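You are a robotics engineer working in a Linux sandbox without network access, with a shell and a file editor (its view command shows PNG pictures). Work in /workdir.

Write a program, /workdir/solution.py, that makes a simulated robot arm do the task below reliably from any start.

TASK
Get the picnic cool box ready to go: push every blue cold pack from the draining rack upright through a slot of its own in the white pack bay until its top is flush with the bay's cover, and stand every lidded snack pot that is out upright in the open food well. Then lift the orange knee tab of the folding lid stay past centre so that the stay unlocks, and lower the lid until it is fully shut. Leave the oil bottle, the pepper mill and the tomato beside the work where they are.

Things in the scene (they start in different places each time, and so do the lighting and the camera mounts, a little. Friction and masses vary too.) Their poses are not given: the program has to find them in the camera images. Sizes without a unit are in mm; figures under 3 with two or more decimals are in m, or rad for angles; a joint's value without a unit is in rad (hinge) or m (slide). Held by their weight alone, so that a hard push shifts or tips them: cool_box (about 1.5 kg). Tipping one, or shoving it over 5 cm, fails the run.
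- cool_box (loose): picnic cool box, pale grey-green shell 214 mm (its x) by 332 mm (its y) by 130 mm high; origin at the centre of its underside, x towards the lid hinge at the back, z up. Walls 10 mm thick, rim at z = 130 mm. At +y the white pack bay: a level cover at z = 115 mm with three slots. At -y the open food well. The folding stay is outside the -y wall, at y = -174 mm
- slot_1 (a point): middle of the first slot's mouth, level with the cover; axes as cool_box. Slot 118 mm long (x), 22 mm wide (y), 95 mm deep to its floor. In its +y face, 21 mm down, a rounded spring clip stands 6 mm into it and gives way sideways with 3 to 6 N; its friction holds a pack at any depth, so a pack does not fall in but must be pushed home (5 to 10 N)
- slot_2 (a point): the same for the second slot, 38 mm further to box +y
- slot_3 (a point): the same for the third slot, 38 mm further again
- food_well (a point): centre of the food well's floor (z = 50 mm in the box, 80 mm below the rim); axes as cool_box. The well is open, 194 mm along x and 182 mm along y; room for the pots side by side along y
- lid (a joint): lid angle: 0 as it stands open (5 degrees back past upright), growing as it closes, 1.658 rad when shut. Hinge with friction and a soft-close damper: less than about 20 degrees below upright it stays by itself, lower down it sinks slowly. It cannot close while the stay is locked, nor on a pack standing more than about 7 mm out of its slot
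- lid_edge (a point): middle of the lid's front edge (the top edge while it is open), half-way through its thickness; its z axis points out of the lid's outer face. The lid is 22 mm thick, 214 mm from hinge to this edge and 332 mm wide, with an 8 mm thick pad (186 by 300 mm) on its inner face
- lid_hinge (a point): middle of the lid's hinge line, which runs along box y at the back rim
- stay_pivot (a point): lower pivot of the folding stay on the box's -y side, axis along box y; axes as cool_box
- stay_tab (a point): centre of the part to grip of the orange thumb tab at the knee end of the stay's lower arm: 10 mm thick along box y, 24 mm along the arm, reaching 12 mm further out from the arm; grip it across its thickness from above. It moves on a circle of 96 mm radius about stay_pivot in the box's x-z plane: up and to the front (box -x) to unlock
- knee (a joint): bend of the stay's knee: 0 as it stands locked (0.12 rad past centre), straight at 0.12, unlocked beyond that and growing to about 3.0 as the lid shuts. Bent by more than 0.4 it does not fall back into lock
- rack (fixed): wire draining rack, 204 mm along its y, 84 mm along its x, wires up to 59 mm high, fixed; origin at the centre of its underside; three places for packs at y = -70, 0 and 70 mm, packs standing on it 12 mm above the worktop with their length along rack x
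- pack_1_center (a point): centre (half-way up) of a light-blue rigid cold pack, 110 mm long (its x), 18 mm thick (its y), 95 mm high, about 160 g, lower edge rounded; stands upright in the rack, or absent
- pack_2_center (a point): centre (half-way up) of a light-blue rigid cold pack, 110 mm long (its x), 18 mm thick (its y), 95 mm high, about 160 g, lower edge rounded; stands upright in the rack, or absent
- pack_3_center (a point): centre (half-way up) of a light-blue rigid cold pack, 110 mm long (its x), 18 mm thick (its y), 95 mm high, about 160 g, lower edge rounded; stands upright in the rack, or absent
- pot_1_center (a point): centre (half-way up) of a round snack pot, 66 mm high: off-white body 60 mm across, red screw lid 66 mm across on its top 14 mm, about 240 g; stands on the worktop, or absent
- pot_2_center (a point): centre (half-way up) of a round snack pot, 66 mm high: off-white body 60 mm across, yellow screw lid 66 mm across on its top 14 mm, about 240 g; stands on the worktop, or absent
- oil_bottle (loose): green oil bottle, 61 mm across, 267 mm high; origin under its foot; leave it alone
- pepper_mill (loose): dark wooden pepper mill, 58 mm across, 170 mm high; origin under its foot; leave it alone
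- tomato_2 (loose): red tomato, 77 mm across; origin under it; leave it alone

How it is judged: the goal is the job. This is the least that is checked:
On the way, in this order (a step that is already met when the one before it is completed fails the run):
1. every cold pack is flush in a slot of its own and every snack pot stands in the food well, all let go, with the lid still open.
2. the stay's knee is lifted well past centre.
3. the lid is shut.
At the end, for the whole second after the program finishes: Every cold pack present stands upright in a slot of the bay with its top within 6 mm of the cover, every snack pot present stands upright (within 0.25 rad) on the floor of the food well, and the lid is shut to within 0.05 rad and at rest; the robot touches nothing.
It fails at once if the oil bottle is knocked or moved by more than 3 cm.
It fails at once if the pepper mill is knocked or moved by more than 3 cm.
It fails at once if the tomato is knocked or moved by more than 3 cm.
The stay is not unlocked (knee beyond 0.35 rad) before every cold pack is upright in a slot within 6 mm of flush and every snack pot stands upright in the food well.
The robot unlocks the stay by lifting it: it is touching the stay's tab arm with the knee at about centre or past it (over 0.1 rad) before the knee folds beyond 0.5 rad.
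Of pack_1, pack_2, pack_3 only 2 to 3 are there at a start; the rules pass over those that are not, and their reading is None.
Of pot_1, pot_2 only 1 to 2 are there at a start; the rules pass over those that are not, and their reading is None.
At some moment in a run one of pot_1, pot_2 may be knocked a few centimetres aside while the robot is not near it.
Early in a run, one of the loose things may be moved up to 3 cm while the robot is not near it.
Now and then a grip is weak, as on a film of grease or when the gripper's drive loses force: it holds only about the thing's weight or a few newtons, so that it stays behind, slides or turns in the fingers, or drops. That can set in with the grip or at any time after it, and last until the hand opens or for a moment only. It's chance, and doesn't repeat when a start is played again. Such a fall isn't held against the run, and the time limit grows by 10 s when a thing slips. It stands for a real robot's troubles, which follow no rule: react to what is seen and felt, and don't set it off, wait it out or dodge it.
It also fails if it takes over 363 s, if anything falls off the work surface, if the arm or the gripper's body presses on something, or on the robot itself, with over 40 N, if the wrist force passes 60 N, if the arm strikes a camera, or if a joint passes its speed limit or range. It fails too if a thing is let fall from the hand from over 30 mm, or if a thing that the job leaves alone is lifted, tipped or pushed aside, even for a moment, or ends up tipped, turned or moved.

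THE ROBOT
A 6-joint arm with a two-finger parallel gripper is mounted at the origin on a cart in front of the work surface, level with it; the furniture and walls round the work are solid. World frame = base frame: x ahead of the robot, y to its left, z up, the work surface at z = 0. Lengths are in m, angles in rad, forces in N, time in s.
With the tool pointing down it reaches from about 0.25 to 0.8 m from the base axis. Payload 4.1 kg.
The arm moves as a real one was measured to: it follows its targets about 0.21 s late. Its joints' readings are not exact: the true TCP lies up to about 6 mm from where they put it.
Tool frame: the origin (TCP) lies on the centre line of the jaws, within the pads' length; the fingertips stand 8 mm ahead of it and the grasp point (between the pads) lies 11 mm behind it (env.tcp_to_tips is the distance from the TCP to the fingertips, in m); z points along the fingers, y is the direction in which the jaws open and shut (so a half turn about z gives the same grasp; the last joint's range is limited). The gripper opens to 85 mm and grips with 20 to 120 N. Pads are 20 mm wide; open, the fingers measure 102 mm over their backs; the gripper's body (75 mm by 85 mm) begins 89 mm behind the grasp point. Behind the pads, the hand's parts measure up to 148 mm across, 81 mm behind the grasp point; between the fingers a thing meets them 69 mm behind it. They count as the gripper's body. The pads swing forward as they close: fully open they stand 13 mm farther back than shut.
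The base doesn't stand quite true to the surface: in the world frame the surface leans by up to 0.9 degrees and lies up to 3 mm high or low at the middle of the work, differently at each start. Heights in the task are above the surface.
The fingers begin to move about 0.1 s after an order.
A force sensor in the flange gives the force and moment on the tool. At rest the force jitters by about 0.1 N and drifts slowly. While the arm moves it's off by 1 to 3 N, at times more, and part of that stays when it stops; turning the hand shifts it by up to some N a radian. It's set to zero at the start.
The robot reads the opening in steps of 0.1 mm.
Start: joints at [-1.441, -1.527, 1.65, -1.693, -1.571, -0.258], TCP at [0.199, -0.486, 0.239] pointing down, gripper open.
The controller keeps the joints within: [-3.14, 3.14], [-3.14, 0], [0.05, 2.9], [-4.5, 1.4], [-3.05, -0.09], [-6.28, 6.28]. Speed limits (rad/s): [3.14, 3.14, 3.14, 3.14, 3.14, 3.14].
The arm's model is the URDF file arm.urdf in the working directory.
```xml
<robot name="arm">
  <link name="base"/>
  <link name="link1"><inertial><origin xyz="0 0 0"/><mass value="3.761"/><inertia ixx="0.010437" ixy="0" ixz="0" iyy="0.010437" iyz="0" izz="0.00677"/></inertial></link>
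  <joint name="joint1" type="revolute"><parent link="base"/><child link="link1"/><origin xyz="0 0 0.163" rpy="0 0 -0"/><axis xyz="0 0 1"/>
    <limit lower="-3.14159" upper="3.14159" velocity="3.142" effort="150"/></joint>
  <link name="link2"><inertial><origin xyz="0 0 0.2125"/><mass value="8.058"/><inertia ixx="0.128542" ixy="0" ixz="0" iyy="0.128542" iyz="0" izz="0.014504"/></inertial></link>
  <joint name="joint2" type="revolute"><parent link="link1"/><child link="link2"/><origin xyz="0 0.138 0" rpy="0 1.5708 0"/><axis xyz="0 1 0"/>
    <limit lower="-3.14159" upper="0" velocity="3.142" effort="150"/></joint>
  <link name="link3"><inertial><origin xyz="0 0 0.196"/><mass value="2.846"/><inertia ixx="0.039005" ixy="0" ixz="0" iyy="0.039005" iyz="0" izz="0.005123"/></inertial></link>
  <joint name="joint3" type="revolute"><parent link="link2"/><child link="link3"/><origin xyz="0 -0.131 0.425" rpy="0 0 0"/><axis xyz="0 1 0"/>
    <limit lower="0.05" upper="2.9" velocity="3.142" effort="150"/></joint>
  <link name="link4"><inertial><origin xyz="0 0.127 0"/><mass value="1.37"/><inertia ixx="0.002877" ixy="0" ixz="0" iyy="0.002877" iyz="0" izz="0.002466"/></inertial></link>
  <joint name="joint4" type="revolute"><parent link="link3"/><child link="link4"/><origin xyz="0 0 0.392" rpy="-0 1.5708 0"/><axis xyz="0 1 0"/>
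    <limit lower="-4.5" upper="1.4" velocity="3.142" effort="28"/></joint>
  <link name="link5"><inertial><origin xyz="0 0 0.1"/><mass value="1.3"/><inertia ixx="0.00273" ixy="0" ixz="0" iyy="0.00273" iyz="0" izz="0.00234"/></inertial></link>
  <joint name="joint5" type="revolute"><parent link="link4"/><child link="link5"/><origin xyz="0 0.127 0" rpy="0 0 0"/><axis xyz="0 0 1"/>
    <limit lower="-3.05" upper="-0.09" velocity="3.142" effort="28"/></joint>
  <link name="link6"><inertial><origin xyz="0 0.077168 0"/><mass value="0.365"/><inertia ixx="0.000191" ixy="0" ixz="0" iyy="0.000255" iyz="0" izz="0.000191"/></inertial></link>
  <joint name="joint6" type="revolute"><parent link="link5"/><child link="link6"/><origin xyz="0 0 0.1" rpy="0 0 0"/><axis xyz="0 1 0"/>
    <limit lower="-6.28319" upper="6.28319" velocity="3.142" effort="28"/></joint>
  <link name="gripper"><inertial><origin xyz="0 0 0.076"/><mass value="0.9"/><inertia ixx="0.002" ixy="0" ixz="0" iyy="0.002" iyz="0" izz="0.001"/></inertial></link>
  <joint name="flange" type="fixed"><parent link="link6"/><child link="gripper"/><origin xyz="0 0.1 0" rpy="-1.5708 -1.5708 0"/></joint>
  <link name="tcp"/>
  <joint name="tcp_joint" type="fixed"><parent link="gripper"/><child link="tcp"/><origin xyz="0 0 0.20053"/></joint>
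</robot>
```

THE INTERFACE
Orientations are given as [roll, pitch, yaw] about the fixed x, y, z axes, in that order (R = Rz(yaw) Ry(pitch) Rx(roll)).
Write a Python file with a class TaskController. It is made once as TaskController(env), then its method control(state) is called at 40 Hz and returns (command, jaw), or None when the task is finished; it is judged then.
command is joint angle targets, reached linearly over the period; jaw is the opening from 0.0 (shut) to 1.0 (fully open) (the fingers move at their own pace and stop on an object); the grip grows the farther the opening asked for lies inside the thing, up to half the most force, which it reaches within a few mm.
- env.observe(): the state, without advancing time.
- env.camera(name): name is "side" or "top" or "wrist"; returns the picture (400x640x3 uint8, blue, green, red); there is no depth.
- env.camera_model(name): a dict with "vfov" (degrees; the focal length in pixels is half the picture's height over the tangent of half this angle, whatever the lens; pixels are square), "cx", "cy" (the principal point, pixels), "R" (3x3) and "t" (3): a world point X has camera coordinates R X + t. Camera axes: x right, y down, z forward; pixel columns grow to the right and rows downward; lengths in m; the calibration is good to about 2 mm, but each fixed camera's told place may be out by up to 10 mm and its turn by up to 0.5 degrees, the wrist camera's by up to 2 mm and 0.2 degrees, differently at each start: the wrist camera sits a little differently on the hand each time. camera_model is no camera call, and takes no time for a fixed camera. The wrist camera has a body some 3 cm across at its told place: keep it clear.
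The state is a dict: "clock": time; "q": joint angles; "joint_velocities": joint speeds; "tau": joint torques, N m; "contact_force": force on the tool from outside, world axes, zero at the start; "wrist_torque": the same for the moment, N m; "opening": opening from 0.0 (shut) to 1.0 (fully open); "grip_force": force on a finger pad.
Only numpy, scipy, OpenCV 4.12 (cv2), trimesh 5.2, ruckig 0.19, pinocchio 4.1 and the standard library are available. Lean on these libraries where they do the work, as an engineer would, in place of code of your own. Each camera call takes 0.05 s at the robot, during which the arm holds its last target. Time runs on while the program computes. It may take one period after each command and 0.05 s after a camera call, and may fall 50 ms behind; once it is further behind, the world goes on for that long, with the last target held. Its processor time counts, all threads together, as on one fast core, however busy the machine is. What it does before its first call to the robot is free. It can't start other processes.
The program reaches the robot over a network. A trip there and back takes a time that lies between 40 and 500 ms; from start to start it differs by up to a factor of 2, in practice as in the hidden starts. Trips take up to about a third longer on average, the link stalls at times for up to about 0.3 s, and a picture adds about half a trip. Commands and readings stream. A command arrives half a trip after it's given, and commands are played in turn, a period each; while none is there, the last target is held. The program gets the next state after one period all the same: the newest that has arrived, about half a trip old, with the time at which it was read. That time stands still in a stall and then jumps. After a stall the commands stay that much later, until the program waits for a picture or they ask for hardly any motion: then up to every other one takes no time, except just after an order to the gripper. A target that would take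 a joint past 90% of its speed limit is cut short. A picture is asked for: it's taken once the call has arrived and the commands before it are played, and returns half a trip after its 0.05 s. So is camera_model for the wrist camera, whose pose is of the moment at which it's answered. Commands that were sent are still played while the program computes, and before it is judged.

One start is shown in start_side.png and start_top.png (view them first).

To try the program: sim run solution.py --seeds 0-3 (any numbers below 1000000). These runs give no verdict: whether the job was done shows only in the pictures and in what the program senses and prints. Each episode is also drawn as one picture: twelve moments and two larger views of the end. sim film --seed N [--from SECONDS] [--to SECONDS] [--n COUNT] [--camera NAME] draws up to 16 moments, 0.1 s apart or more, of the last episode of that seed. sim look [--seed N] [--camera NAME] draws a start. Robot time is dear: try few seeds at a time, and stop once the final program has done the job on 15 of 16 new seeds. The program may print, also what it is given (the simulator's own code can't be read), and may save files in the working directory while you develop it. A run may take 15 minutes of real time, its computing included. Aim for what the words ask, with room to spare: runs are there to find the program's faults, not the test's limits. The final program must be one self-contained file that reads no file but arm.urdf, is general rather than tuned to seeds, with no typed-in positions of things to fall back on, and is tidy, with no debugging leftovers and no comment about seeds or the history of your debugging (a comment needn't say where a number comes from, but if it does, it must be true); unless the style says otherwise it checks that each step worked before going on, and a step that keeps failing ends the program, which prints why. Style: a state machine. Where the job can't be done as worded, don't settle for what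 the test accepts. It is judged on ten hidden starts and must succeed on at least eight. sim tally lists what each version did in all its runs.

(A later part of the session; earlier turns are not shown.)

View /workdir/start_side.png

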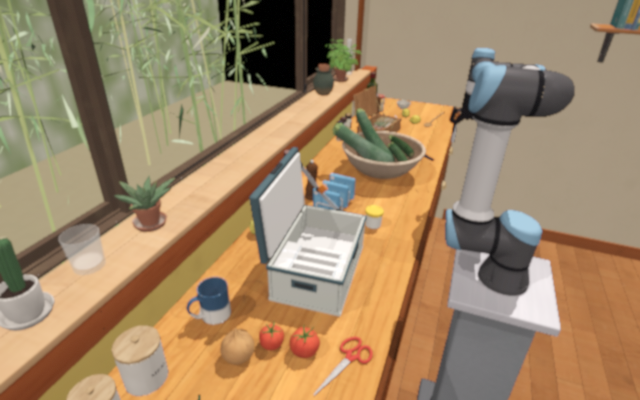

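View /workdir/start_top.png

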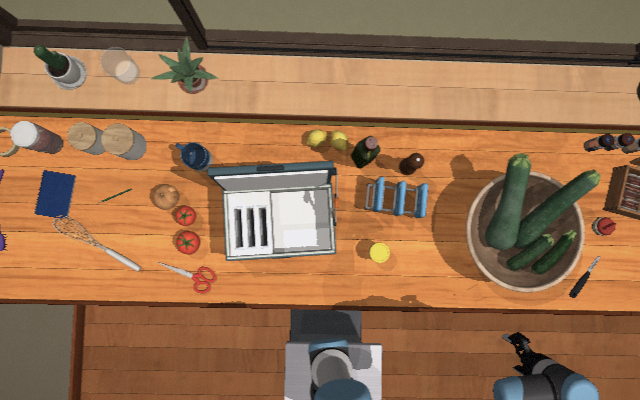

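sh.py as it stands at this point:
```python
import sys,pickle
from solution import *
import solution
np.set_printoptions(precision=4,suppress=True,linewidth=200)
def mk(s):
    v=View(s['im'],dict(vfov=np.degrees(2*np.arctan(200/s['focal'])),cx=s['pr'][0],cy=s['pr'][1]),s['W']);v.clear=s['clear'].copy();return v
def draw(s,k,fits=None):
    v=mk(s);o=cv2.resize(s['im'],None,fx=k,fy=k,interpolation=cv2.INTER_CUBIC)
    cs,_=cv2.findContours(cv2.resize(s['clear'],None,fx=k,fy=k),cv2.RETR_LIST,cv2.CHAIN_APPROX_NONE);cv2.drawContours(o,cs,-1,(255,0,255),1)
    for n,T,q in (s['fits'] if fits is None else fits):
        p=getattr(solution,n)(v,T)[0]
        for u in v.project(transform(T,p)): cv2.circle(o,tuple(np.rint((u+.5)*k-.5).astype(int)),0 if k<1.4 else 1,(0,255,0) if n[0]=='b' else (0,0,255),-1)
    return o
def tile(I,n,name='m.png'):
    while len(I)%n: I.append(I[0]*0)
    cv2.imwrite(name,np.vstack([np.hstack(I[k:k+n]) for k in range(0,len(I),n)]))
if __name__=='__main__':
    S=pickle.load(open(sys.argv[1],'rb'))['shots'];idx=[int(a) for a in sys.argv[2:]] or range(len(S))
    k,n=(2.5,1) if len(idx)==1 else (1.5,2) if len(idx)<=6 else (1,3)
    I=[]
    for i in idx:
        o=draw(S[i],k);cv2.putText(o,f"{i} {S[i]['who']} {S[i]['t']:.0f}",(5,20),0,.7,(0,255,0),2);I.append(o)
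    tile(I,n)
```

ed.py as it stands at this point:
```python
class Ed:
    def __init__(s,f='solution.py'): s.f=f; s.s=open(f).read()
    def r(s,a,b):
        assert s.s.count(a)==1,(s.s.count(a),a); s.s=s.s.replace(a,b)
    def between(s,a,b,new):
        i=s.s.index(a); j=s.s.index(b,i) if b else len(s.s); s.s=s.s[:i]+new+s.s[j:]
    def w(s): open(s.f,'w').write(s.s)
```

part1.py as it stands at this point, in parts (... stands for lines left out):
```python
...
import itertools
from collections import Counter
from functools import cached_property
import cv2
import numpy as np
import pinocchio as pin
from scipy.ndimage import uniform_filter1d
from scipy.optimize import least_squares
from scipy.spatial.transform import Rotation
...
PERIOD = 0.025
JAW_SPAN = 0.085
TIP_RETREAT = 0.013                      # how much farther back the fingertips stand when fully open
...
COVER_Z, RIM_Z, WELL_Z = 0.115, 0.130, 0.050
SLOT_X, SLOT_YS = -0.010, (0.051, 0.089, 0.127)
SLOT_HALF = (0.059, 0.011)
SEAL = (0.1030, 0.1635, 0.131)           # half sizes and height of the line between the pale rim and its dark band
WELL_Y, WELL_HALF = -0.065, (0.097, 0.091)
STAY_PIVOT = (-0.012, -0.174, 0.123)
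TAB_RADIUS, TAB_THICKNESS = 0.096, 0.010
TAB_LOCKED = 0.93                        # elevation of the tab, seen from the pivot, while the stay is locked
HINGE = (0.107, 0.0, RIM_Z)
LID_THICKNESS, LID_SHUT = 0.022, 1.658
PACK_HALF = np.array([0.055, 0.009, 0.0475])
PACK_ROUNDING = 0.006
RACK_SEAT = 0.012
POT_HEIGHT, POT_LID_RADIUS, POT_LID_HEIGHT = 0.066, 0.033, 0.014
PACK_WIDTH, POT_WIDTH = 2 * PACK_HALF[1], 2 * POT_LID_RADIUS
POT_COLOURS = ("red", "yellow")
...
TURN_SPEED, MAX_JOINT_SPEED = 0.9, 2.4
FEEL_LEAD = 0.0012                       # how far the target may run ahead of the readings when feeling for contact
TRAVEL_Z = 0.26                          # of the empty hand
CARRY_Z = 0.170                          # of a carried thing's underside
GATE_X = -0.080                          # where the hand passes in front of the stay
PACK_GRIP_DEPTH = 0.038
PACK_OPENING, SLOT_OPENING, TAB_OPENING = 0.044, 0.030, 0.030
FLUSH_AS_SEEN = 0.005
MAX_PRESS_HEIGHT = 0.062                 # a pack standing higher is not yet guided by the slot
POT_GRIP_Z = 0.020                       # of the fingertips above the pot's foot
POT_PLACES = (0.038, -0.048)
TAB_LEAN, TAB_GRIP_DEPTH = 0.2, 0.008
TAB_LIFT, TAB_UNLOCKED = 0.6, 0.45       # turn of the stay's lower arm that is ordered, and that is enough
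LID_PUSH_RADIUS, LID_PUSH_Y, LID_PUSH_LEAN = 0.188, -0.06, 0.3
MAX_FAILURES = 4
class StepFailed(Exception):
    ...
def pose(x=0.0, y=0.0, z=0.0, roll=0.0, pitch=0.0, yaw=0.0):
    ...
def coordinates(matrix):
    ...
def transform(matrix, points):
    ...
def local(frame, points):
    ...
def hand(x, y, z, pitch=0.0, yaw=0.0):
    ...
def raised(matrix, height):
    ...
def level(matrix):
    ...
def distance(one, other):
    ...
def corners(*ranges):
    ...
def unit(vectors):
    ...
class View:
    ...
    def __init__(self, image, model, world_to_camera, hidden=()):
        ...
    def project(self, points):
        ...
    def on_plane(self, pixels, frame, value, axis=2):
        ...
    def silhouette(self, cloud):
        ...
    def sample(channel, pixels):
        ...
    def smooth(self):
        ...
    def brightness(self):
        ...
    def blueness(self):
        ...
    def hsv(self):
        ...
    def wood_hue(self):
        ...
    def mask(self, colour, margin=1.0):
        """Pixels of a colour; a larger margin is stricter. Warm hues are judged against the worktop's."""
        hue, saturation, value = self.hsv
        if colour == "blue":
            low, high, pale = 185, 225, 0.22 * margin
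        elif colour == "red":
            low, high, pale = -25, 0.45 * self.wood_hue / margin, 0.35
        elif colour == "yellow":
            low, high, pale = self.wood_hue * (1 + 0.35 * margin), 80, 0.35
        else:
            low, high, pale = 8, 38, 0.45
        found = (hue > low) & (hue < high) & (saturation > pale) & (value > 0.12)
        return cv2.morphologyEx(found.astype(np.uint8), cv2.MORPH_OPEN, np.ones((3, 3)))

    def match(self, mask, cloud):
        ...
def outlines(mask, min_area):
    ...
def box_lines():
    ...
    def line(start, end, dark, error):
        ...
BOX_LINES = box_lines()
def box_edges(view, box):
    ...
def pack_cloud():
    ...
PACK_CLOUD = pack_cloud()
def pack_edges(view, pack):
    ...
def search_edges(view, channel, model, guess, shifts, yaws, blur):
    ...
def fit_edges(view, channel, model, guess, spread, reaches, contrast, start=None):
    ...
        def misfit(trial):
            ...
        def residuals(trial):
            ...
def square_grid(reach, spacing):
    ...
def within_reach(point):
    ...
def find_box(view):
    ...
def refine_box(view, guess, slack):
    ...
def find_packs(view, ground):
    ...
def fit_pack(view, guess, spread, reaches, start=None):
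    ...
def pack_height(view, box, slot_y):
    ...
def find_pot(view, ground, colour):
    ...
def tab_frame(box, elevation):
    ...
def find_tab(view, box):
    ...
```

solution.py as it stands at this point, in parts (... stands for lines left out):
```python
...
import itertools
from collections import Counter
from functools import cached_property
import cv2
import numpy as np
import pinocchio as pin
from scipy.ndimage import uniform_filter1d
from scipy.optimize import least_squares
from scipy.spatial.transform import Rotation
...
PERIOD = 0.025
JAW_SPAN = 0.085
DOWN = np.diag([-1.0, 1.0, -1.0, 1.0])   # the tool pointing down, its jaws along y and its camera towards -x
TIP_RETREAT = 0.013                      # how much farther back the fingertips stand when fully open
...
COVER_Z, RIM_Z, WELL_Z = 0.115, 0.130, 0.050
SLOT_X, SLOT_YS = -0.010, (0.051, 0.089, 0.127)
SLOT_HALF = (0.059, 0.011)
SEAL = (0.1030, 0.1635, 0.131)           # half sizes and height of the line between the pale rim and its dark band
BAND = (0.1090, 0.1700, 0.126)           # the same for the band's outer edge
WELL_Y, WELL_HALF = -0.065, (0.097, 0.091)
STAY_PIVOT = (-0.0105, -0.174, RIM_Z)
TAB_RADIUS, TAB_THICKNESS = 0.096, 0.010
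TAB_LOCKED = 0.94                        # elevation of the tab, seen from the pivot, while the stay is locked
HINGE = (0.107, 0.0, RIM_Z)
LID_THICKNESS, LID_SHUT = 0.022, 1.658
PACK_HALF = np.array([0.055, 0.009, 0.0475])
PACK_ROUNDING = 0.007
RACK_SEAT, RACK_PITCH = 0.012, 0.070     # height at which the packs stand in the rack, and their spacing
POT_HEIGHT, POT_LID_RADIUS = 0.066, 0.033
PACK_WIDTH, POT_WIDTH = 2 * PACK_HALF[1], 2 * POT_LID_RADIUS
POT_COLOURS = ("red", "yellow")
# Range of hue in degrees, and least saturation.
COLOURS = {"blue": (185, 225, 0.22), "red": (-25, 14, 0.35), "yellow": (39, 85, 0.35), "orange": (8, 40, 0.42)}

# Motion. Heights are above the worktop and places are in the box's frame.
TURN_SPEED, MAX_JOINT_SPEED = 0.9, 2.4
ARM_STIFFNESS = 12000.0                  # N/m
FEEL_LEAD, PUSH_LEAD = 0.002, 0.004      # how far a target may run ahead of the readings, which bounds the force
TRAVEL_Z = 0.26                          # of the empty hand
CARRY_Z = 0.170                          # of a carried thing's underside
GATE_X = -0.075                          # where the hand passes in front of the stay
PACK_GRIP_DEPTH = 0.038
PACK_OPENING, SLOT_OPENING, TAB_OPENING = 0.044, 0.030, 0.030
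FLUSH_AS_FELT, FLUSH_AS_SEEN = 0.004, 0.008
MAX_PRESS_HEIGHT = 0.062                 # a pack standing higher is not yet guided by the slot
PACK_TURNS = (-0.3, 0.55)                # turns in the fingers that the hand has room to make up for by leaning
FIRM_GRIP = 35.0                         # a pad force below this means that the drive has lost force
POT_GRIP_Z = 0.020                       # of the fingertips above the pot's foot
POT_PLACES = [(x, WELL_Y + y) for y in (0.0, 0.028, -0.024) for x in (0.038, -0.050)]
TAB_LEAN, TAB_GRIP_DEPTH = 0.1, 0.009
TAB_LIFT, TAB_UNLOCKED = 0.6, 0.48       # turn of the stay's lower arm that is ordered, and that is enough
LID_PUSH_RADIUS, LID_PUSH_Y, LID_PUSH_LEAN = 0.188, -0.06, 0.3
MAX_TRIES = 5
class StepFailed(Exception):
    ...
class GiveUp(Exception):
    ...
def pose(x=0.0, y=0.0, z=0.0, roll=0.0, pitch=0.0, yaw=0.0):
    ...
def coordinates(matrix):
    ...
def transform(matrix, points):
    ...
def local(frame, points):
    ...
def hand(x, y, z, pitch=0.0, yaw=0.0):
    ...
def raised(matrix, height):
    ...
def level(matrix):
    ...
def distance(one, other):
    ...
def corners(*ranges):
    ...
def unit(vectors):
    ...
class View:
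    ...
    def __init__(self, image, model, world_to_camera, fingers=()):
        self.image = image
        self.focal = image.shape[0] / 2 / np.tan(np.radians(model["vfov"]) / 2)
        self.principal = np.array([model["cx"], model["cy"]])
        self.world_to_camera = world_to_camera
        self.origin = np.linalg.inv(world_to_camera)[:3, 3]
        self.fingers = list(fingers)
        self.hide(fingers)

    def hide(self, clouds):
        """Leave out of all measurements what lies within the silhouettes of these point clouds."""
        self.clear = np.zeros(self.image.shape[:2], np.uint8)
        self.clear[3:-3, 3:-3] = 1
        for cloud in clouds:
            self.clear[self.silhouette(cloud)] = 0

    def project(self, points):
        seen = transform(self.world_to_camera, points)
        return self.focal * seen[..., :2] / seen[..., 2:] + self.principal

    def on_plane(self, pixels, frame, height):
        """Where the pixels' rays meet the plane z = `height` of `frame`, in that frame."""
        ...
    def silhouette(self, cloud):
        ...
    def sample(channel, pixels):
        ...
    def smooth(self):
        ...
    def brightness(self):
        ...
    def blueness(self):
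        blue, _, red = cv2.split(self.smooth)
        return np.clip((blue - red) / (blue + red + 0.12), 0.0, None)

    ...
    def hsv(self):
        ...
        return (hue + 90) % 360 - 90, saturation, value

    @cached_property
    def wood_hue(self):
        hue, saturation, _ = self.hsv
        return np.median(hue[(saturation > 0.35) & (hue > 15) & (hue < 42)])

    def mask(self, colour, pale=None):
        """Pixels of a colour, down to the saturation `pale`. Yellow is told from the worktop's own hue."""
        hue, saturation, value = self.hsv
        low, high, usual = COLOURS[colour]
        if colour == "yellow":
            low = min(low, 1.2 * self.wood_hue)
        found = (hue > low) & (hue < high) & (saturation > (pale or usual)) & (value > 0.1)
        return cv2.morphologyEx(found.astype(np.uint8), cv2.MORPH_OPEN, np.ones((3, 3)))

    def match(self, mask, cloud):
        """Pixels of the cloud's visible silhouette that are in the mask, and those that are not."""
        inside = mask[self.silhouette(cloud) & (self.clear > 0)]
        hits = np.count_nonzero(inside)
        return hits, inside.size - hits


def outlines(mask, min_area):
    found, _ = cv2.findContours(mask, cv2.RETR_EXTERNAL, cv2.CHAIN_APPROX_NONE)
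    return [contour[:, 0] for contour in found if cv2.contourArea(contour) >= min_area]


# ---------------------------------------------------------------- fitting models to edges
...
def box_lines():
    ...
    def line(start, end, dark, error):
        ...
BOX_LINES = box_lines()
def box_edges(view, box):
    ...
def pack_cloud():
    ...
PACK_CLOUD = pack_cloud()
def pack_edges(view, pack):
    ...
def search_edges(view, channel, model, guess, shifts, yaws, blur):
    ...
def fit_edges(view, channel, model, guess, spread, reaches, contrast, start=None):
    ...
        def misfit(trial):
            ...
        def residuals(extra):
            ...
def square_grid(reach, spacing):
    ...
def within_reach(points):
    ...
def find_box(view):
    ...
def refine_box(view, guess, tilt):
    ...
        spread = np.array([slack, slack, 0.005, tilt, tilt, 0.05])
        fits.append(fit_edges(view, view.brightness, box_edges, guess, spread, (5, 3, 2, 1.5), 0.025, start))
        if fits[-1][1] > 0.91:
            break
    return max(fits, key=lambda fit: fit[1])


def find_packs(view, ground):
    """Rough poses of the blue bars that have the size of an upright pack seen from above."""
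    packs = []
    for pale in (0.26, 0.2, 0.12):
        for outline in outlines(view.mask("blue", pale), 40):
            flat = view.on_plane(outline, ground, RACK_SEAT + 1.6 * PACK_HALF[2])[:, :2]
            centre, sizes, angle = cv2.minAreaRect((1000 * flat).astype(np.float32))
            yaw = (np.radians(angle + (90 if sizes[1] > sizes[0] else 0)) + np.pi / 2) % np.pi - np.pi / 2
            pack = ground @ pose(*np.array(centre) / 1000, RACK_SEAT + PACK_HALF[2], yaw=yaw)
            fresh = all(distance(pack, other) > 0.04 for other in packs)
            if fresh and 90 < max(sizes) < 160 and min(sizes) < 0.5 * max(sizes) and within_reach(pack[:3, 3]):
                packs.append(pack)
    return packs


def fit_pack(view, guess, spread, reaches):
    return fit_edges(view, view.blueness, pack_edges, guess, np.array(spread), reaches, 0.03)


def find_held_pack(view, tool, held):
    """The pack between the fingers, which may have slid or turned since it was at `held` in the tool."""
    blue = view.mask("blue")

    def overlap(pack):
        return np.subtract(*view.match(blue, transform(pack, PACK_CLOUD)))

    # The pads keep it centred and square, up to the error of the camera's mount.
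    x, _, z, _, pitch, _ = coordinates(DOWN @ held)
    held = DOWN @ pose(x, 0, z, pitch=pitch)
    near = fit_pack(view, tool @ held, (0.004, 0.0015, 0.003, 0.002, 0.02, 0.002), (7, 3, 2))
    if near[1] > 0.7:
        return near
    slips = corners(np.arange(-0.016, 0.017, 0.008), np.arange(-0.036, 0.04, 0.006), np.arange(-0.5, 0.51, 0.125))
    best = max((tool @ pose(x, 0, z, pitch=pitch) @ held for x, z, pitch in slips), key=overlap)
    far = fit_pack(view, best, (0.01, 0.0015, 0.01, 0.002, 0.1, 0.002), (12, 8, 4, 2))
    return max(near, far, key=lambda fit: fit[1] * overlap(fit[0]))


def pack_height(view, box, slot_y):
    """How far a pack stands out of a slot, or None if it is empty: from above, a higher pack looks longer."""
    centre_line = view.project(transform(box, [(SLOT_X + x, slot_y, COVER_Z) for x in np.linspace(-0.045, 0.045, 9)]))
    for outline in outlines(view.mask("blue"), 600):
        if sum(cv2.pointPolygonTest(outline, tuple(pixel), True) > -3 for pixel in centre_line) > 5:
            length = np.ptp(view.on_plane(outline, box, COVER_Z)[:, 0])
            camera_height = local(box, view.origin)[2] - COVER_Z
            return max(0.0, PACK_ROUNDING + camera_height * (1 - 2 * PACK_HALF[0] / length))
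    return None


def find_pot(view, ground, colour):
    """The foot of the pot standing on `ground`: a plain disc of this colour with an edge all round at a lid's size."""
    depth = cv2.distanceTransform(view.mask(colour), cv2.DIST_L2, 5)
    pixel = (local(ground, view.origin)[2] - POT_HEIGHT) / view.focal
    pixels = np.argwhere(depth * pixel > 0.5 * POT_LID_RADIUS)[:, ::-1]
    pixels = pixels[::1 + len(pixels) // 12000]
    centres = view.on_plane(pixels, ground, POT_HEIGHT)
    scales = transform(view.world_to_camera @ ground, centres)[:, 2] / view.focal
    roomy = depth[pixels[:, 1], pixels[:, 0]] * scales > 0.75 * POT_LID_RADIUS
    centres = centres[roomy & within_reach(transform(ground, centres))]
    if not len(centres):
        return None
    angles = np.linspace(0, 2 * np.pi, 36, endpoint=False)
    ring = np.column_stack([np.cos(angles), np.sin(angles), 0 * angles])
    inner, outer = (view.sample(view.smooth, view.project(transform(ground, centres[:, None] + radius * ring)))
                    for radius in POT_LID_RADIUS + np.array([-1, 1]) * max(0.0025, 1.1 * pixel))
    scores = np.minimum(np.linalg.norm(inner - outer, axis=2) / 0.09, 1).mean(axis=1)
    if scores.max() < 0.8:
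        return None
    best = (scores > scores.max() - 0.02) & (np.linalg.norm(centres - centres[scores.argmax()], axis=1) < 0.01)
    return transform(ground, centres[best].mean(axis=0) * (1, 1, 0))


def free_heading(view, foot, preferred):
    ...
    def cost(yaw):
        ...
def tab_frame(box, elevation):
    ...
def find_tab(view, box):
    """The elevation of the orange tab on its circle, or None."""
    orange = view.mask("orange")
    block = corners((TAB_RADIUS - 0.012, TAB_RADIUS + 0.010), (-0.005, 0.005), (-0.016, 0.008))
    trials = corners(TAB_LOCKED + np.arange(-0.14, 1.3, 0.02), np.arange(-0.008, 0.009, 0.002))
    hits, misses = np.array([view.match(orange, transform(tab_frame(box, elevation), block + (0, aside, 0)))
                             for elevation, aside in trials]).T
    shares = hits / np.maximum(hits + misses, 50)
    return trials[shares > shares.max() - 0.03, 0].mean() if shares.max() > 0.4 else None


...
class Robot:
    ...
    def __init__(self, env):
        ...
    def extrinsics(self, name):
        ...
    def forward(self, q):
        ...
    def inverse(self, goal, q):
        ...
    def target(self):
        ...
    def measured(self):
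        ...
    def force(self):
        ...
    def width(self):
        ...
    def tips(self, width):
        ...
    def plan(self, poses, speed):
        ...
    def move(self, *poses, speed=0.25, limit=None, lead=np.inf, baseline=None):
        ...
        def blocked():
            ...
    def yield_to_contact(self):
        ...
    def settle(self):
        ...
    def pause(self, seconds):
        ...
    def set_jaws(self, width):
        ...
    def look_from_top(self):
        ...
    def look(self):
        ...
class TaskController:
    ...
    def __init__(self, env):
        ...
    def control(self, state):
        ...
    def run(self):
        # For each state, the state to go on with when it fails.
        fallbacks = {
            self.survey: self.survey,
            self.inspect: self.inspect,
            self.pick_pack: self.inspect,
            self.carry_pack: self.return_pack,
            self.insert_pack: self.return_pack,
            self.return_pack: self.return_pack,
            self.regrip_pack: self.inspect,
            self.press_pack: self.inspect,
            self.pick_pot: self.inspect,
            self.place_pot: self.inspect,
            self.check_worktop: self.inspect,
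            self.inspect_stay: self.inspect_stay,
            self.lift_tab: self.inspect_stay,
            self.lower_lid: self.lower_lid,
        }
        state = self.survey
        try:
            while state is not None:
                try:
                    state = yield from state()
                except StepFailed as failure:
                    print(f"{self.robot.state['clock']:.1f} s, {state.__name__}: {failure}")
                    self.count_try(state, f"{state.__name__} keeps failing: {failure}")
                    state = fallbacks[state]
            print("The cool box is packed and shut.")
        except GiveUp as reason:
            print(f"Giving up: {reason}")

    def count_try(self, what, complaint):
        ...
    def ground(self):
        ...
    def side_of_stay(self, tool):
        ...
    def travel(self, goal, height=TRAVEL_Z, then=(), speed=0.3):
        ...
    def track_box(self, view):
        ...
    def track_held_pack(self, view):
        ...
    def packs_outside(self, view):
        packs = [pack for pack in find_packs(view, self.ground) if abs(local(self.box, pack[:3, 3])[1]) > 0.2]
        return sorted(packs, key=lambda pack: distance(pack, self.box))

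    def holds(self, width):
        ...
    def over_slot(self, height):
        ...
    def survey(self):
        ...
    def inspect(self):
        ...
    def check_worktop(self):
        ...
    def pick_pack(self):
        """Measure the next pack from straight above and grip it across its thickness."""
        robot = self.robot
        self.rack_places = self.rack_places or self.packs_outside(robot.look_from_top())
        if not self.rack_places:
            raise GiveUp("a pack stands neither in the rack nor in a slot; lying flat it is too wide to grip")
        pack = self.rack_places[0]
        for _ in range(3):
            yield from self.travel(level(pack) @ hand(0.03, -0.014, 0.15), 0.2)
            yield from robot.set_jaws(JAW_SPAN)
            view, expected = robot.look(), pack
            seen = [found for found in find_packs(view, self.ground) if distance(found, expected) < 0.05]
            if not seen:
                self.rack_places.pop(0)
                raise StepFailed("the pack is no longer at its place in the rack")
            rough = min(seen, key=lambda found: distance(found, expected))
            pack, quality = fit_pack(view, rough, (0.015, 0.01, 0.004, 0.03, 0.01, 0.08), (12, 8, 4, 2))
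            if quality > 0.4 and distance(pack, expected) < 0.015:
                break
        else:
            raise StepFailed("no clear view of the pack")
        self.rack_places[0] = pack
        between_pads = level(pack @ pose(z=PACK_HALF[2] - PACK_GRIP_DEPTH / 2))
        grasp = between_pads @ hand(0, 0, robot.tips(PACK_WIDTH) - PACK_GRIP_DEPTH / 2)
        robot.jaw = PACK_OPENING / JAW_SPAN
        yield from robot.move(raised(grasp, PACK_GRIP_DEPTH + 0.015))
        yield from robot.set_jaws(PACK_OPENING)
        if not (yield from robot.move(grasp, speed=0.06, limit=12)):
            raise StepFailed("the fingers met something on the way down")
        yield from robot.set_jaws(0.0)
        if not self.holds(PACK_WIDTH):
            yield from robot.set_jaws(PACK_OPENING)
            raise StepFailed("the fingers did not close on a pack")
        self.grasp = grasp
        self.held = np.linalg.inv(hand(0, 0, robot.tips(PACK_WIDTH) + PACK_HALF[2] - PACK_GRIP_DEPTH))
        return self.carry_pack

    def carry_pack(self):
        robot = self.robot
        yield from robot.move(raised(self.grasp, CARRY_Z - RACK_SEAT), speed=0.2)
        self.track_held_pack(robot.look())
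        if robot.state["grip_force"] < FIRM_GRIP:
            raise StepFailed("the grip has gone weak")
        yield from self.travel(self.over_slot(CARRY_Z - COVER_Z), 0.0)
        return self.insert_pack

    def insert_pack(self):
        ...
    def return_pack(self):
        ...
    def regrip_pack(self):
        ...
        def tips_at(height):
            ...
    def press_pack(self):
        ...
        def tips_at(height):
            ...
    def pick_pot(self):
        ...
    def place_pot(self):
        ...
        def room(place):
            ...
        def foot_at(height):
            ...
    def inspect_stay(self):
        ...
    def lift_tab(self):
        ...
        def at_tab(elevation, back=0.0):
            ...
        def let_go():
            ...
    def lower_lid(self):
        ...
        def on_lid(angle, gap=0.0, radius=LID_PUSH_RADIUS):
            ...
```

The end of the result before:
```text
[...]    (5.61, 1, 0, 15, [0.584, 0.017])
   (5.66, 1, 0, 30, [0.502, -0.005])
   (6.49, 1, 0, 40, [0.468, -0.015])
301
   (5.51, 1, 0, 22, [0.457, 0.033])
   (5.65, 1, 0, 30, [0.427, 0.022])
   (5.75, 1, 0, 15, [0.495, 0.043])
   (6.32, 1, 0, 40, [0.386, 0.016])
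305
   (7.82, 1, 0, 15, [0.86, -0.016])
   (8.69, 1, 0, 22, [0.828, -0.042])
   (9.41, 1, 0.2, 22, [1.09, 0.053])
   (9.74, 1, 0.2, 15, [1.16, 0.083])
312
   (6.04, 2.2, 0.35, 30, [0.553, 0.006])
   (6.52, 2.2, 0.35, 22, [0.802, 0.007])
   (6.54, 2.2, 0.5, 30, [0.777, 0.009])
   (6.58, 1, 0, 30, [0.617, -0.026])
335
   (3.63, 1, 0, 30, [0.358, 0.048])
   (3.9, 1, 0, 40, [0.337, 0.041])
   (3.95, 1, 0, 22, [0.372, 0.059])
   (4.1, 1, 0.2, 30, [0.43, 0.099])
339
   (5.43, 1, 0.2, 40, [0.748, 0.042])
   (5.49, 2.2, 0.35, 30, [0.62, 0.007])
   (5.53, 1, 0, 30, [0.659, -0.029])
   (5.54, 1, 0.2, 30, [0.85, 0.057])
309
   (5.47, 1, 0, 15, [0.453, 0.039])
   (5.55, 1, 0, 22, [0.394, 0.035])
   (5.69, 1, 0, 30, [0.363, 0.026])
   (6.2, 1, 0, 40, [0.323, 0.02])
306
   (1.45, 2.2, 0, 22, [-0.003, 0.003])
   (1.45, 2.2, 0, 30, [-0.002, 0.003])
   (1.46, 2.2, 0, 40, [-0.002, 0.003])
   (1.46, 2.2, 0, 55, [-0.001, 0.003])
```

```bash
cd /workdir; cat > t12.py <<'E'
from sh import *
S=pickle.load(open('d/f2000.pkl','rb'))['shots']
clean=cv2.imread('wr/306.png');m=cv2.erode((cv2.GaussianBlur(clean,(5,5),1).max(2)<24).astype('u1'),np.ones((17,17)))>0;m[:240]=0;print(m.sum())
sets={'2000a':[S[1]['im']],'2000b':[S[2]['im']],'2000c':[cv2.imread('wr/2000.png')]}
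for k in (301,305,312,335,339,309): sets[k]=[cv2.imread(f'wr/{k}.png')]
out=[]
for name,ims in sets.items():
    R=[];im=ims[0];I=(im.astype('f4')/255)**2.2;s0=cv2.resize(I,(160,100),interpolation=cv2.INTER_AREA);b=cv2.blur(I,(5,5))[m].ravel()
    for form in ('chan','lum','max'):
      L={'chan':s0,'lum':(s0@np.float32([.11,.59,.3]))[...,None],'max':s0.max(2,keepdims=True)}[form]
      for t in (0,.15,.25,.35,.45,.55,.65):
        for sg in (12,16,22,30,40,55):
            B=cv2.resize(cv2.GaussianBlur(s0*np.maximum(L-t,0)/(L+1e-6),(0,0),sg/4),(640,400));A=B[m].ravel()
            if A.max()<1e-3: continue
            r=least_squares(lambda c:(np.maximum(c[0]*A[::5]+c[1],1e-5)**.4545-b[::5]**.4545)*255,[.3,.002],loss='soft_l1')
            R.append((round(float(np.mean(abs(r.fun))),2),form,t,sg,r.x.round(3).tolist()))
    print(name,*sorted(R)[:4],sep='\n   ')
    out.append(np.clip((im/255.)**.6*255,0,255).astype('u1'))
tile(out,3)
E
python t12.py
```

View /workdir/m.png

```text
4443
2000a
   (2.13, 'max', 0.45, 55, [0.517, 0.002])
   (2.15, 'chan', 0.45, 55, [0.544, 0.002])
   (2.25, 'lum', 0.25, 55, [0.253, 0.002])
   (2.51, 'chan', 0.45, 40, [0.938, 0.003])
2000b
   (4.12, 'chan', 0, 12, [0.265, 0.003])
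   (4.12, 'lum', 0, 12, [0.265, 0.003])
   (4.12, 'max', 0, 12, [0.265, 0.003])
   (4.36, 'chan', 0, 16, [0.175, 0.003])
2000c
   (4.59, 'chan', 0, 22, [0.129, 0.003])
   (4.59, 'lum', 0, 22, [0.129, 0.003])
   (4.59, 'max', 0, 22, [0.129, 0.003])
   (4.74, 'chan', 0, 30, [0.085, 0.003])
301
   (4.99, 'chan', 0, 22, [0.129, 0.004])
   (4.99, 'lum', 0, 22, [0.129, 0.004])
   (4.99, 'max', 0, 22, [0.129, 0.004])
   (5.07, 'chan', 0, 30, [0.087, 0.004])
305
   (4.25, 'chan', 0, 12, [0.625, 0.0])
   (4.25, 'lum', 0, 12, [0.625, 0.0])
   (4.25, 'max', 0, 12, [0.625, 0.0])
   (5.77, 'chan', 0, 16, [0.359, 0.001])
312
   (3.89, 'chan', 0.45, 30, [0.764, 0.007])
   (4.07, 'chan', 0.35, 30, [0.517, 0.006])
   (4.16, 'chan', 0.45, 40, [0.482, 0.006])
   (4.24, 'chan', 0.45, 22, [1.437, 0.007])
335
   (3.06, 'chan', 0, 22, [0.116, 0.007])
   (3.06, 'lum', 0, 22, [0.116, 0.007])
   (3.06, 'max', 0, 22, [0.116, 0.007])
   (3.07, 'chan', 0, 30, [0.087, 0.006])
339
   (4.04, 'chan', 0.35, 30, [0.577, 0.007])
   (4.37, 'chan', 0.35, 40, [0.376, 0.007])
   (4.41, 'chan', 0, 30, [0.201, -0.002])
   (4.41, 'lum', 0, 30, [0.201, -0.002])
309
   (3.94, 'chan', 0, 12, [0.231, 0.004])
   (3.94, 'lum', 0, 12, [0.231, 0.004])
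   (3.94, 'max', 0, 12, [0.231, 0.004])
   (4.15, 'chan', 0, 16, [0.122, 0.004])
```

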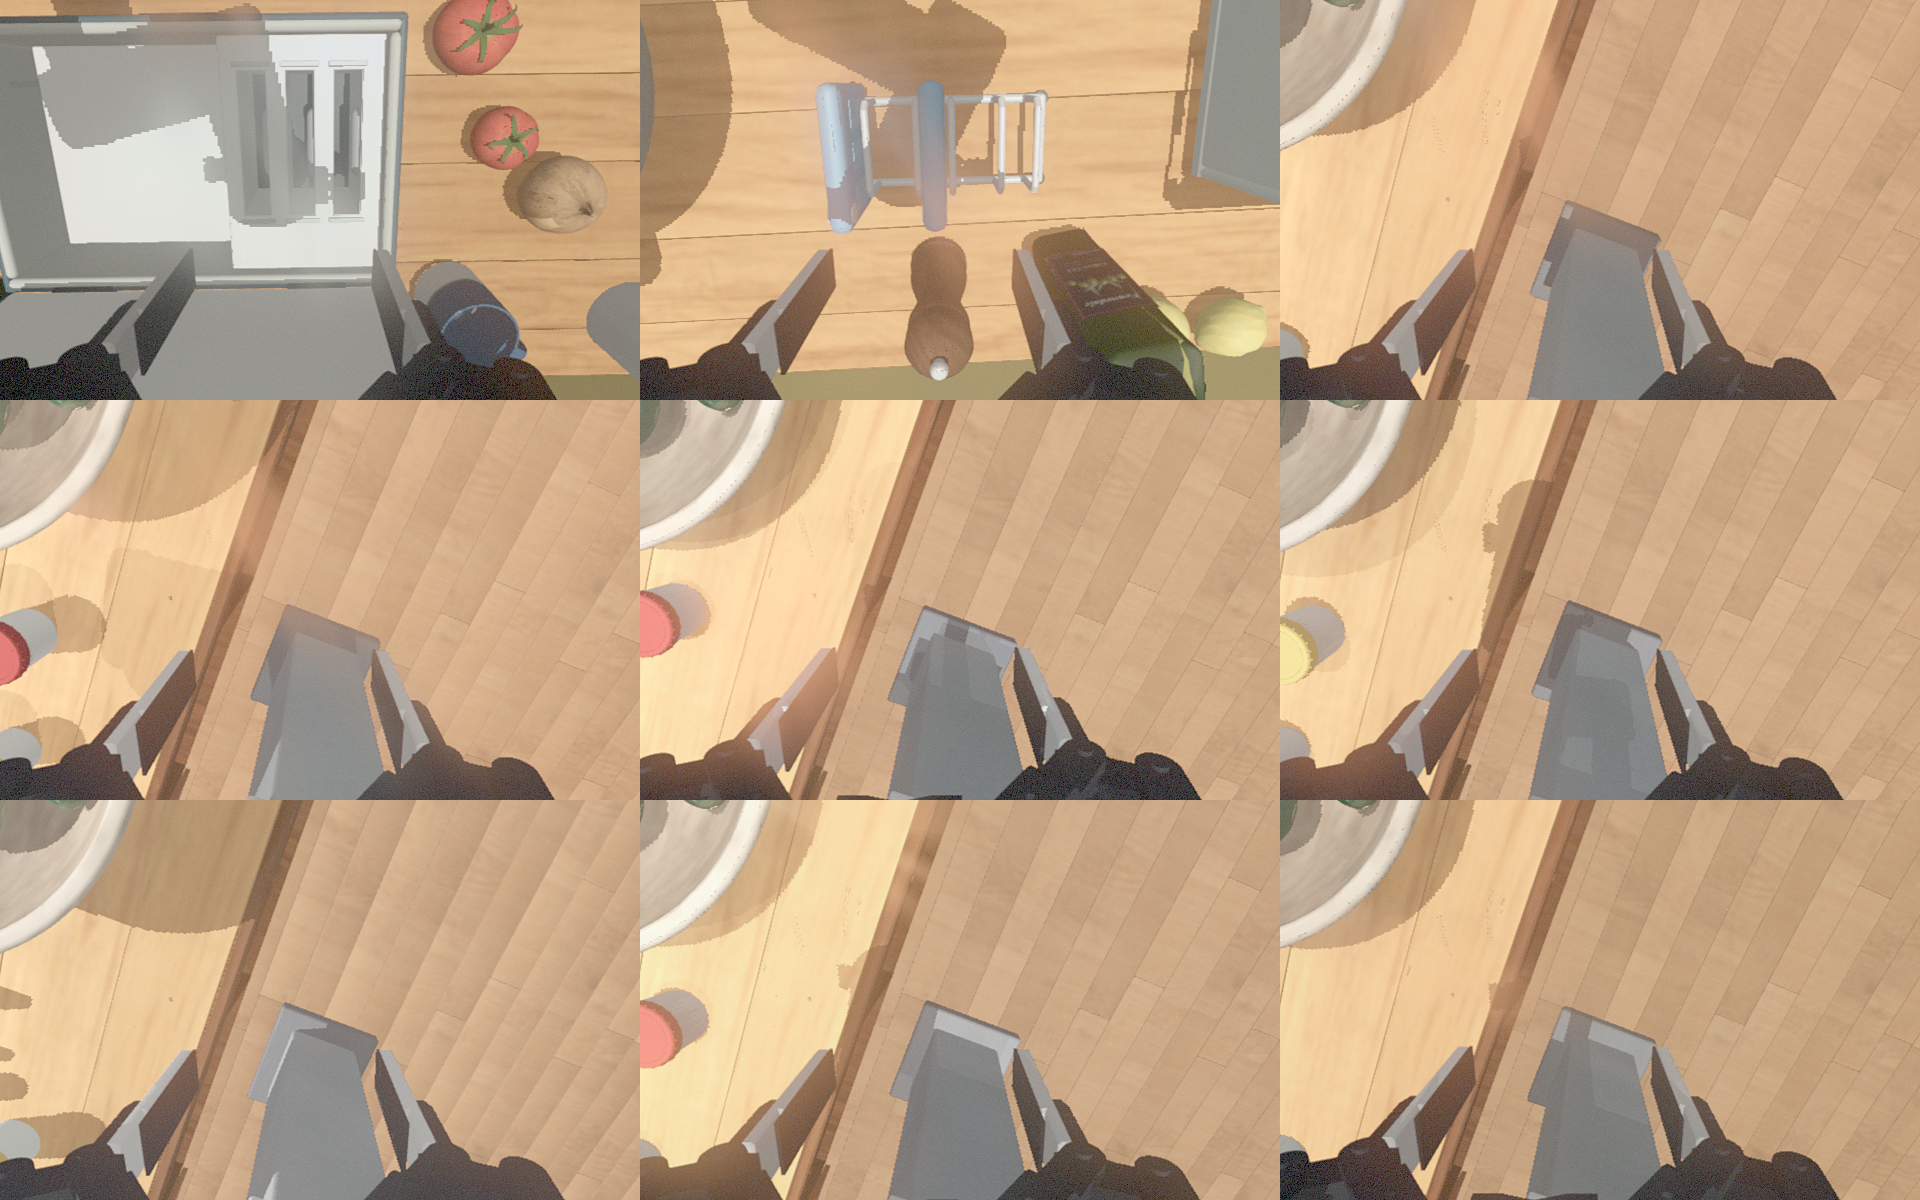

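```bash
cd /workdir; cp solution.py old2.py; python - <<'E'
from ed import Ed
e=Ed()
e.r('''{"blue": (185, 225, 0.22), "red": (-25, 14, 0.35), "yellow": (39, 85, 0.35), "orange": (8, 40, 0.42)}
''','''{"red": (-25, 14, 0.35), "yellow": (39, 85, 0.35), "orange": (8, 40, 0.42)}
VEILS = (0.0, 0.2, 0.35, 0.5)            # shares of scattered light that a smear on a lens may add
''')
e.r("        self.image = image\n","        self.image, self.model = image, model\n")
e.r('''    def project(self, points):''','''    def unveiled(self, share):
        """The same view, less this share of a blurred copy such as a smeared lens lays over it."""
        if share == 0:
            return self
        light = (self.image.astype(np.float32) / 255) ** 2.2
        haze = cv2.GaussianBlur(cv2.resize(light, None, fx=0.25, fy=0.25, interpolation=cv2.INTER_AREA), (0, 0), 7)
        light = np.maximum(light - share * cv2.resize(haze, light.shape[1::-1]), 0.15 * light) / (1 - share)
        return View(255 * light ** (1 / 2.2), self.model, self.world_to_camera, self.fingers)

    def project(self, points):''')
e.r('''        blue, _, red = cv2.split(self.smooth)
        return np.clip((blue - red) / (blue + red + 0.12), 0.0, None)''','''        """About 0.3 on a pack, 0 on grey and -0.4 on wood; a smear pulls it towards that of the surroundings."""
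        blue, _, red = cv2.split(self.smooth)
        return (blue - red) / (blue + red + 0.12)''')
e.r('''    def mask(self, colour, pale=None):
        """Pixels of a colour, down to the saturation `pale`. Yellow''','''    def mask(self, colour):
        """Pixels of a warm colour. Yellow''')
e.r("low, high, usual =","low, high, pale =")
e.r("(pale or usual)","pale")
e.r('''        return cv2.morphologyEx(found.astype(np.uint8), cv2.MORPH_OPEN, np.ones((3, 3)))
''','''        return without_specks(found, 3)
''')
e.r('''def outlines(''','''def without_specks(mask, size):
    return cv2.morphologyEx(mask.astype(np.uint8), cv2.MORPH_OPEN, np.ones((size, size)))


def outlines(''')
e.between("def find_packs(","def find_held_pack",'''def find_packs(view, ground, faintest):
    """Rough poses of the bars that have the size of an upright pack seen from above, the bluest first."""
    height = RACK_SEAT + 1.6 * PACK_HALF[2]
    wire = 1 + 2 * round(0.0035 * view.focal / (view.origin[2] - height))
    bars = []
    for threshold in np.arange(0.14, faintest - 0.01, -0.04):
        for outline in outlines(without_specks(view.blueness > threshold, wire), 40):
            flat = view.on_plane(outline, ground, height)[:, :2]
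            centre, sizes, angle = cv2.minAreaRect((1000 * flat).astype(np.float32))
            yaw = (np.radians(angle + (90 if sizes[1] > sizes[0] else 0)) + np.pi / 2) % np.pi - np.pi / 2
            pack = ground @ pose(*np.array(centre) / 1000, RACK_SEAT + PACK_HALF[2], yaw=yaw)
            if 85 < max(sizes) < 160 and min(sizes) < 0.5 * max(sizes) and within_reach(pack[:3, 3]):
                bars.append((min(max(sizes), 2000 * PACK_HALF[0]), pack))
    packs = []
    for _, pack in sorted(bars, key=lambda bar: -bar[0]):    # a bar seen in full goes before a part of it
        if all(distance(pack, other) > 0.04 for other in packs):
            packs.append(pack)
    return packs


def fit_pack(view, guess, spread, reaches):
    """The exponential makes the step from blue to grey count for more than that from grey to wood."""
    return fit_edges(view, np.exp(4 * view.blueness), pack_edges, guess, np.array(spread), reaches, 0.07)


''')
e.r('''    blue = view.mask("blue")

    def overlap(pack):
        return np.subtract(*view.match(blue, transform(pack, PACK_CLOUD)))
''','''    blue = view.unveiled(VEILS[1]).blueness > 0.08

    def overlap(pack):
        return max(1, np.subtract(*view.match(blue, transform(pack, PACK_CLOUD))))
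''')
e.between("    centre_line = view.project","def find_pot",'''    middle, *sides = (view.project(transform(box, corners(SLOT_X + np.linspace(-0.045, 0.045, 15), [y], [COVER_Z])))
                      for y in (slot_y, slot_y - 0.019, slot_y + 0.019))
    inside = view.sample(view.blueness, middle)
    cover = min(np.median(view.sample(view.blueness, side)) for side in sides)
    if np.median(inside) < cover + 0.055:
        return None
    threshold = cover + 0.5 * (np.percentile(inside, 20) - cover)
    for outline in outlines(without_specks(view.blueness > threshold, 7), 600):
        if sum(cv2.pointPolygonTest(outline, tuple(pixel), True) > -3 for pixel in middle) > len(middle) / 2:
            length = np.ptp(view.on_plane(outline, box, COVER_Z)[:, 0])
            camera_height = local(box, view.origin)[2] - COVER_Z
            return max(0.0, PACK_ROUNDING + camera_height * (1 - 2 * PACK_HALF[0] / length))
    return None


''')
e.r('''def find_pot(view, ground, colour):
    """The foot of the pot standing on `ground`: a plain disc of this colour with an edge all round at a lid's size."""
''','''def find_pot(view, ground, colour):
    """The foot of the pot with a lid of this colour that stands on `ground`, or None."""
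    feet = (find_lid(view.unveiled(share), ground, colour) for share in VEILS)
    return next((foot for foot in feet if foot is not None), None)


def find_lid(view, ground, colour):
    """The point below a plain disc of this colour that has an edge all round at a lid's size, or None."""
''')
e.r('''    orange = view.mask("orange")
''','''    orange = view.mask("orange") | view.unveiled(VEILS[2]).mask("orange")
''')
e.r("find_packs(view, self.ground) if abs(local(self.box, pack[:3, 3])[1]) > 0.2]","find_packs(view, self.ground, 0.06) if abs(local(self.box, pack[:3, 3])[1]) > 0.2]")
e.r("find_packs(view, self.ground) if distance","find_packs(view, self.ground, -0.22) if distance")
e.w()
E
cat > t13.py <<'E'
import glob,time,sys,old2
from sh import *
from collections import defaultdict
rng=np.random.default_rng(1);A=float(sys.argv[1])
yy,xx=np.mgrid[:400,:640]
def smear(s,u):
    s=dict(s);I=(s['im'].astype('f4')/255)**2.2;c=u+rng.normal(size=2)*40;sg=rng.uniform(60,140)
    a=(A*np.exp(-((xx-c[0])**2+(yy-c[1])**2)/2/sg**2))[...,None].astype('f4');B=cv2.GaussianBlur(I,(0,0),rng.uniform(20,40))
    s['im']=np.clip(255*((1-a)*I+a*B)**(1/2.2)+rng.normal(size=I.shape)*(2 if A else 0),0,255).astype('u1');return s
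def mko(s):
    v=old2.View(s['im'],dict(vfov=np.degrees(2*np.arctan(200/s['focal'])),cx=s['pr'][0],cy=s['pr'][1]),s['W']);v.clear=s['clear'].copy();return v
R=defaultdict(list);held=np.linalg.inv(hand(0,0,.0077+.0475-.038))
def rec(k,ok,*a):
    R[k].append(ok)
    if not ok: print(k,f,i,*a)
for f in sorted(glob.glob('d/r_*.pkl')):
    if '91645' in f or '46298' in f and A==-1: continue
    S=pickle.load(open(f,'rb'))['shots']
    for i,s in enumerate(S):
        w=s['who'];top=s['W'][2,3]>1.2
        if w=='pick_pack' and s['fits']:
            T=s['fits'][0][1];v=mk(smear(s,mk(s).project(T[:3,3])));g=pose(z=s['box'][2,3])
            c=[p for p in find_packs(v,g,-.22) if distance(p,T)<.05]
            if not c: rec('pick',False,'none');continue
            P,q=fit_pack(v,min(c,key=lambda p:distance(p,T)),(0.015, 0.01, 0.004, 0.03, 0.01, 0.08), (12, 8, 4, 2));d=coordinates(P)-coordinates(T)
            rec('pick',q>.4 and abs(d[0])<.004 and abs(d[1])<.003 and abs(d[2])<.005 and abs(d[5])<.04,d,q)
        if w in('carry_pack','insert_pack') and s['fits']:
            inner=s['width']/2;tip=.0078;H=[transform(s['tool'],p) for p in [corners((-0.0115, 0.0115), (inner - 0.0015, inner + 0.010), (tip + 0.001, tip - 0.070)),corners((-0.016, 0.016), (inner + 0.004, inner + 0.018), (tip - 0.050, tip - 0.080)),corners((-0.021, 0.021), (0, 0.080), (tip - 0.085, tip - 0.110))]]
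            v=mk(smear(s,np.array([290,200])));cl=v.clear;v.hide(H);vo=mko(s);vo.hide(H)
            T,q0=old2.find_held_pack(vo,s['tool'],held);P,q=find_held_pack(v,s['tool'],held);d=coordinates(np.linalg.inv(T)@P)
            rec('held',q>.6 and abs(d[0])<.0015 and abs(d[1])<.0008 and abs(d[2])<.005 and abs(d[4])<.025,w,d,q)
            if w=='insert_pack':
                v.clear=cl;v.clear[v.silhouette(transform(P,PACK_CLOUD*(1.02,1.15,1.02)))]=0;B=s['fits'][-1][1];B2,q=refine_box(v,s['box'],.0005);p=[0,.089,.115];d=transform(B,p)-transform(B2,p)
                rec('box',q>.6 and abs(d[:2]).max()<.0012,d,q)
        if w=='inspect' and s['fits']:
            B=s['fits'][-1][1];v=mk(smear(s,np.array([300,140])));vo=mko(s)
            for y in SLOT_YS:
                a,b=pack_height(v,B,y),old2.pack_height(vo,B,y)
                rec('height',(a is None)==(b is None) and (a is None or (a<.008 if b<.008 else abs(a-b)<.009)),y,a,b)
            if s['t']>70:
              v=mk(smear(s,np.array([140,160])))
              for c in POT_COLOURS:
                a,b=find_pot(v,B@pose(z=.05),c),old2.find_pot(vo,B@pose(z=.05),c);rec('well',(a is None)==(b is None),c,a,b)
        if w in('pick_pot','survey'):
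            g=pose(z=0 if s['box'] is None else s['box'][2,3]);vo=mko(s)
            for c in POT_COLOURS:
                b=old2.find_pot(vo,g,c)
                v=mk(smear(s,np.array([320,200]) if b is None else vo.project(b)));a=find_pot(v,g,c)
                if b is not None and (top or abs(vo.project(b)[0]-320)<80): rec('pot_top' if top else 'pot',a is not None and np.linalg.norm(a-b)<.005,c,a,b)
                if b is None: rec('nopot',a is None,c,a)
        if w=='survey':
            v=mk(smear(s,np.array([410,195])));B=s['fits'][0][1];n=[len([p for p in ps if abs(local(B,p[:3,3])[1])>.2]) for ps in (find_packs(v,np.eye(4),.06),old2.find_packs(mko(s),np.eye(4)))];rec('packs_top',n[0]==n[1],n)
        if w=='inspect_stay' and s['fits']:
            B=s['fits'][-1][1];a,b=find_tab(mk(smear(s,np.array([450,210]))),B),old2.find_tab(mko(s),B);rec('tab',a is not None and abs(a-b)<.05,a,b)
print(A,{k:f'{sum(v)}/{len(v)}' for k,v in R.items()})
E
export OMP_NUM_THREADS=1 OPENBLAS_NUM_THREADS=1; for a in 0 0.4 0.55; do python t13.py $a > o$a.txt 2>&1 & done; mkdir -p tops2; for s in $(seq 300 379); do p=$(sim look --seed $s --camera top | cut -d' ' -f2); cp $p tops2/$s.png; done; wait; cat o0.txt o0.4.txt; tail -n 45 o0.55.txt
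```

```text
nopot d/r_46298.pkl 24 yellow [ 0.4511 -0.2997  0.0069]
0.0 {'pot_top': '28/28', 'nopot': '23/24', 'packs_top': '9/9', 'height': '189/189', 'pick': '27/27', 'held': '57/57', 'box': '38/38', 'well': '68/68', 'pot': '12/12', 'tab': '17/17'}
packs_top d/r_28467.pkl 0 [0, 2]
pick d/r_28467.pkl 8 [-0.0013  0.0016  0.0025 -0.0291  0.0024 -0.0491] 0.4954954954954955
packs_top d/r_32303.pkl 0 [0, 2]
packs_top d/r_37772.pkl 0 [0, 2]
packs_top d/r_43590.pkl 0 [0, 2]
pot d/r_46298.pkl 24 red None [ 0.4645 -0.0742  0.0069]
nopot d/r_46298.pkl 24 yellow [ 0.4512 -0.3001  0.0069]
packs_top d/r_53275.pkl 0 [0, 2]
packs_top d/r_74618.pkl 0 [0, 2]
packs_top d/r_83281.pkl 0 [0, 3]
0.4 {'pot_top': '28/28', 'nopot': '23/24', 'packs_top': '2/9', 'height': '189/189', 'pick': '26/27', 'held': '57/57', 'box': '38/38', 'well': '68/68', 'pot': '11/12', 'tab': '17/17'}
packs_top d/r_28467.pkl 0 [0, 2]
pick d/r_28467.pkl 8 [-0.0011  0.0019  0.0024 -0.0236  0.0018 -0.0509] 0.4774774774774775
pot d/r_28467.pkl 15 red None [ 0.4738 -0.2993  0.0019]
packs_top d/r_32303.pkl 0 [0, 2]
packs_top d/r_37772.pkl 0 [0, 2]
packs_top d/r_43590.pkl 0 [0, 2]
tab d/r_43590.pkl 17 None 1.01
held d/r_46298.pkl 7 insert_pack [ 0.0002 -0.0004 -0.0054 -0.0017 -0.0099 -0.0012] 0.717391304347826
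pot d/r_46298.pkl 24 red None [ 0.4645 -0.0742  0.0069]
nopot d/r_46298.pkl 24 yellow [ 0.4512 -0.3001  0.0069]
packs_top d/r_53275.pkl 0 [0, 2]
height d/r_53275.pkl 12 0.051 None 0.05071566160255237
pot_top d/r_53275.pkl 14 red None [ 0.4083 -0.328   0.0025]
pot_top d/r_71809.pkl 0 red [ 0.4346 -0.1101  0.    ] [ 0.4403 -0.1112  0.    ]
packs_top d/r_71809.pkl 0 [0, 3]
packs_top d/r_74618.pkl 0 [0, 2]
packs_top d/r_83281.pkl 0 [0, 3]
pot d/r_83281.pkl 24 red None [ 0.4375 -0.3339  0.0032]
tab d/r_83281.pkl 27 None 1.5750000000000002
0.55 {'pot_top': '26/28', 'nopot': '23/24', 'packs_top': '1/9', 'height': '188/189', 'pick': '26/27', 'held': '56/57', 'box': '38/38', 'well': '68/68', 'pot': '9/12', 'tab': '15/17'}
```

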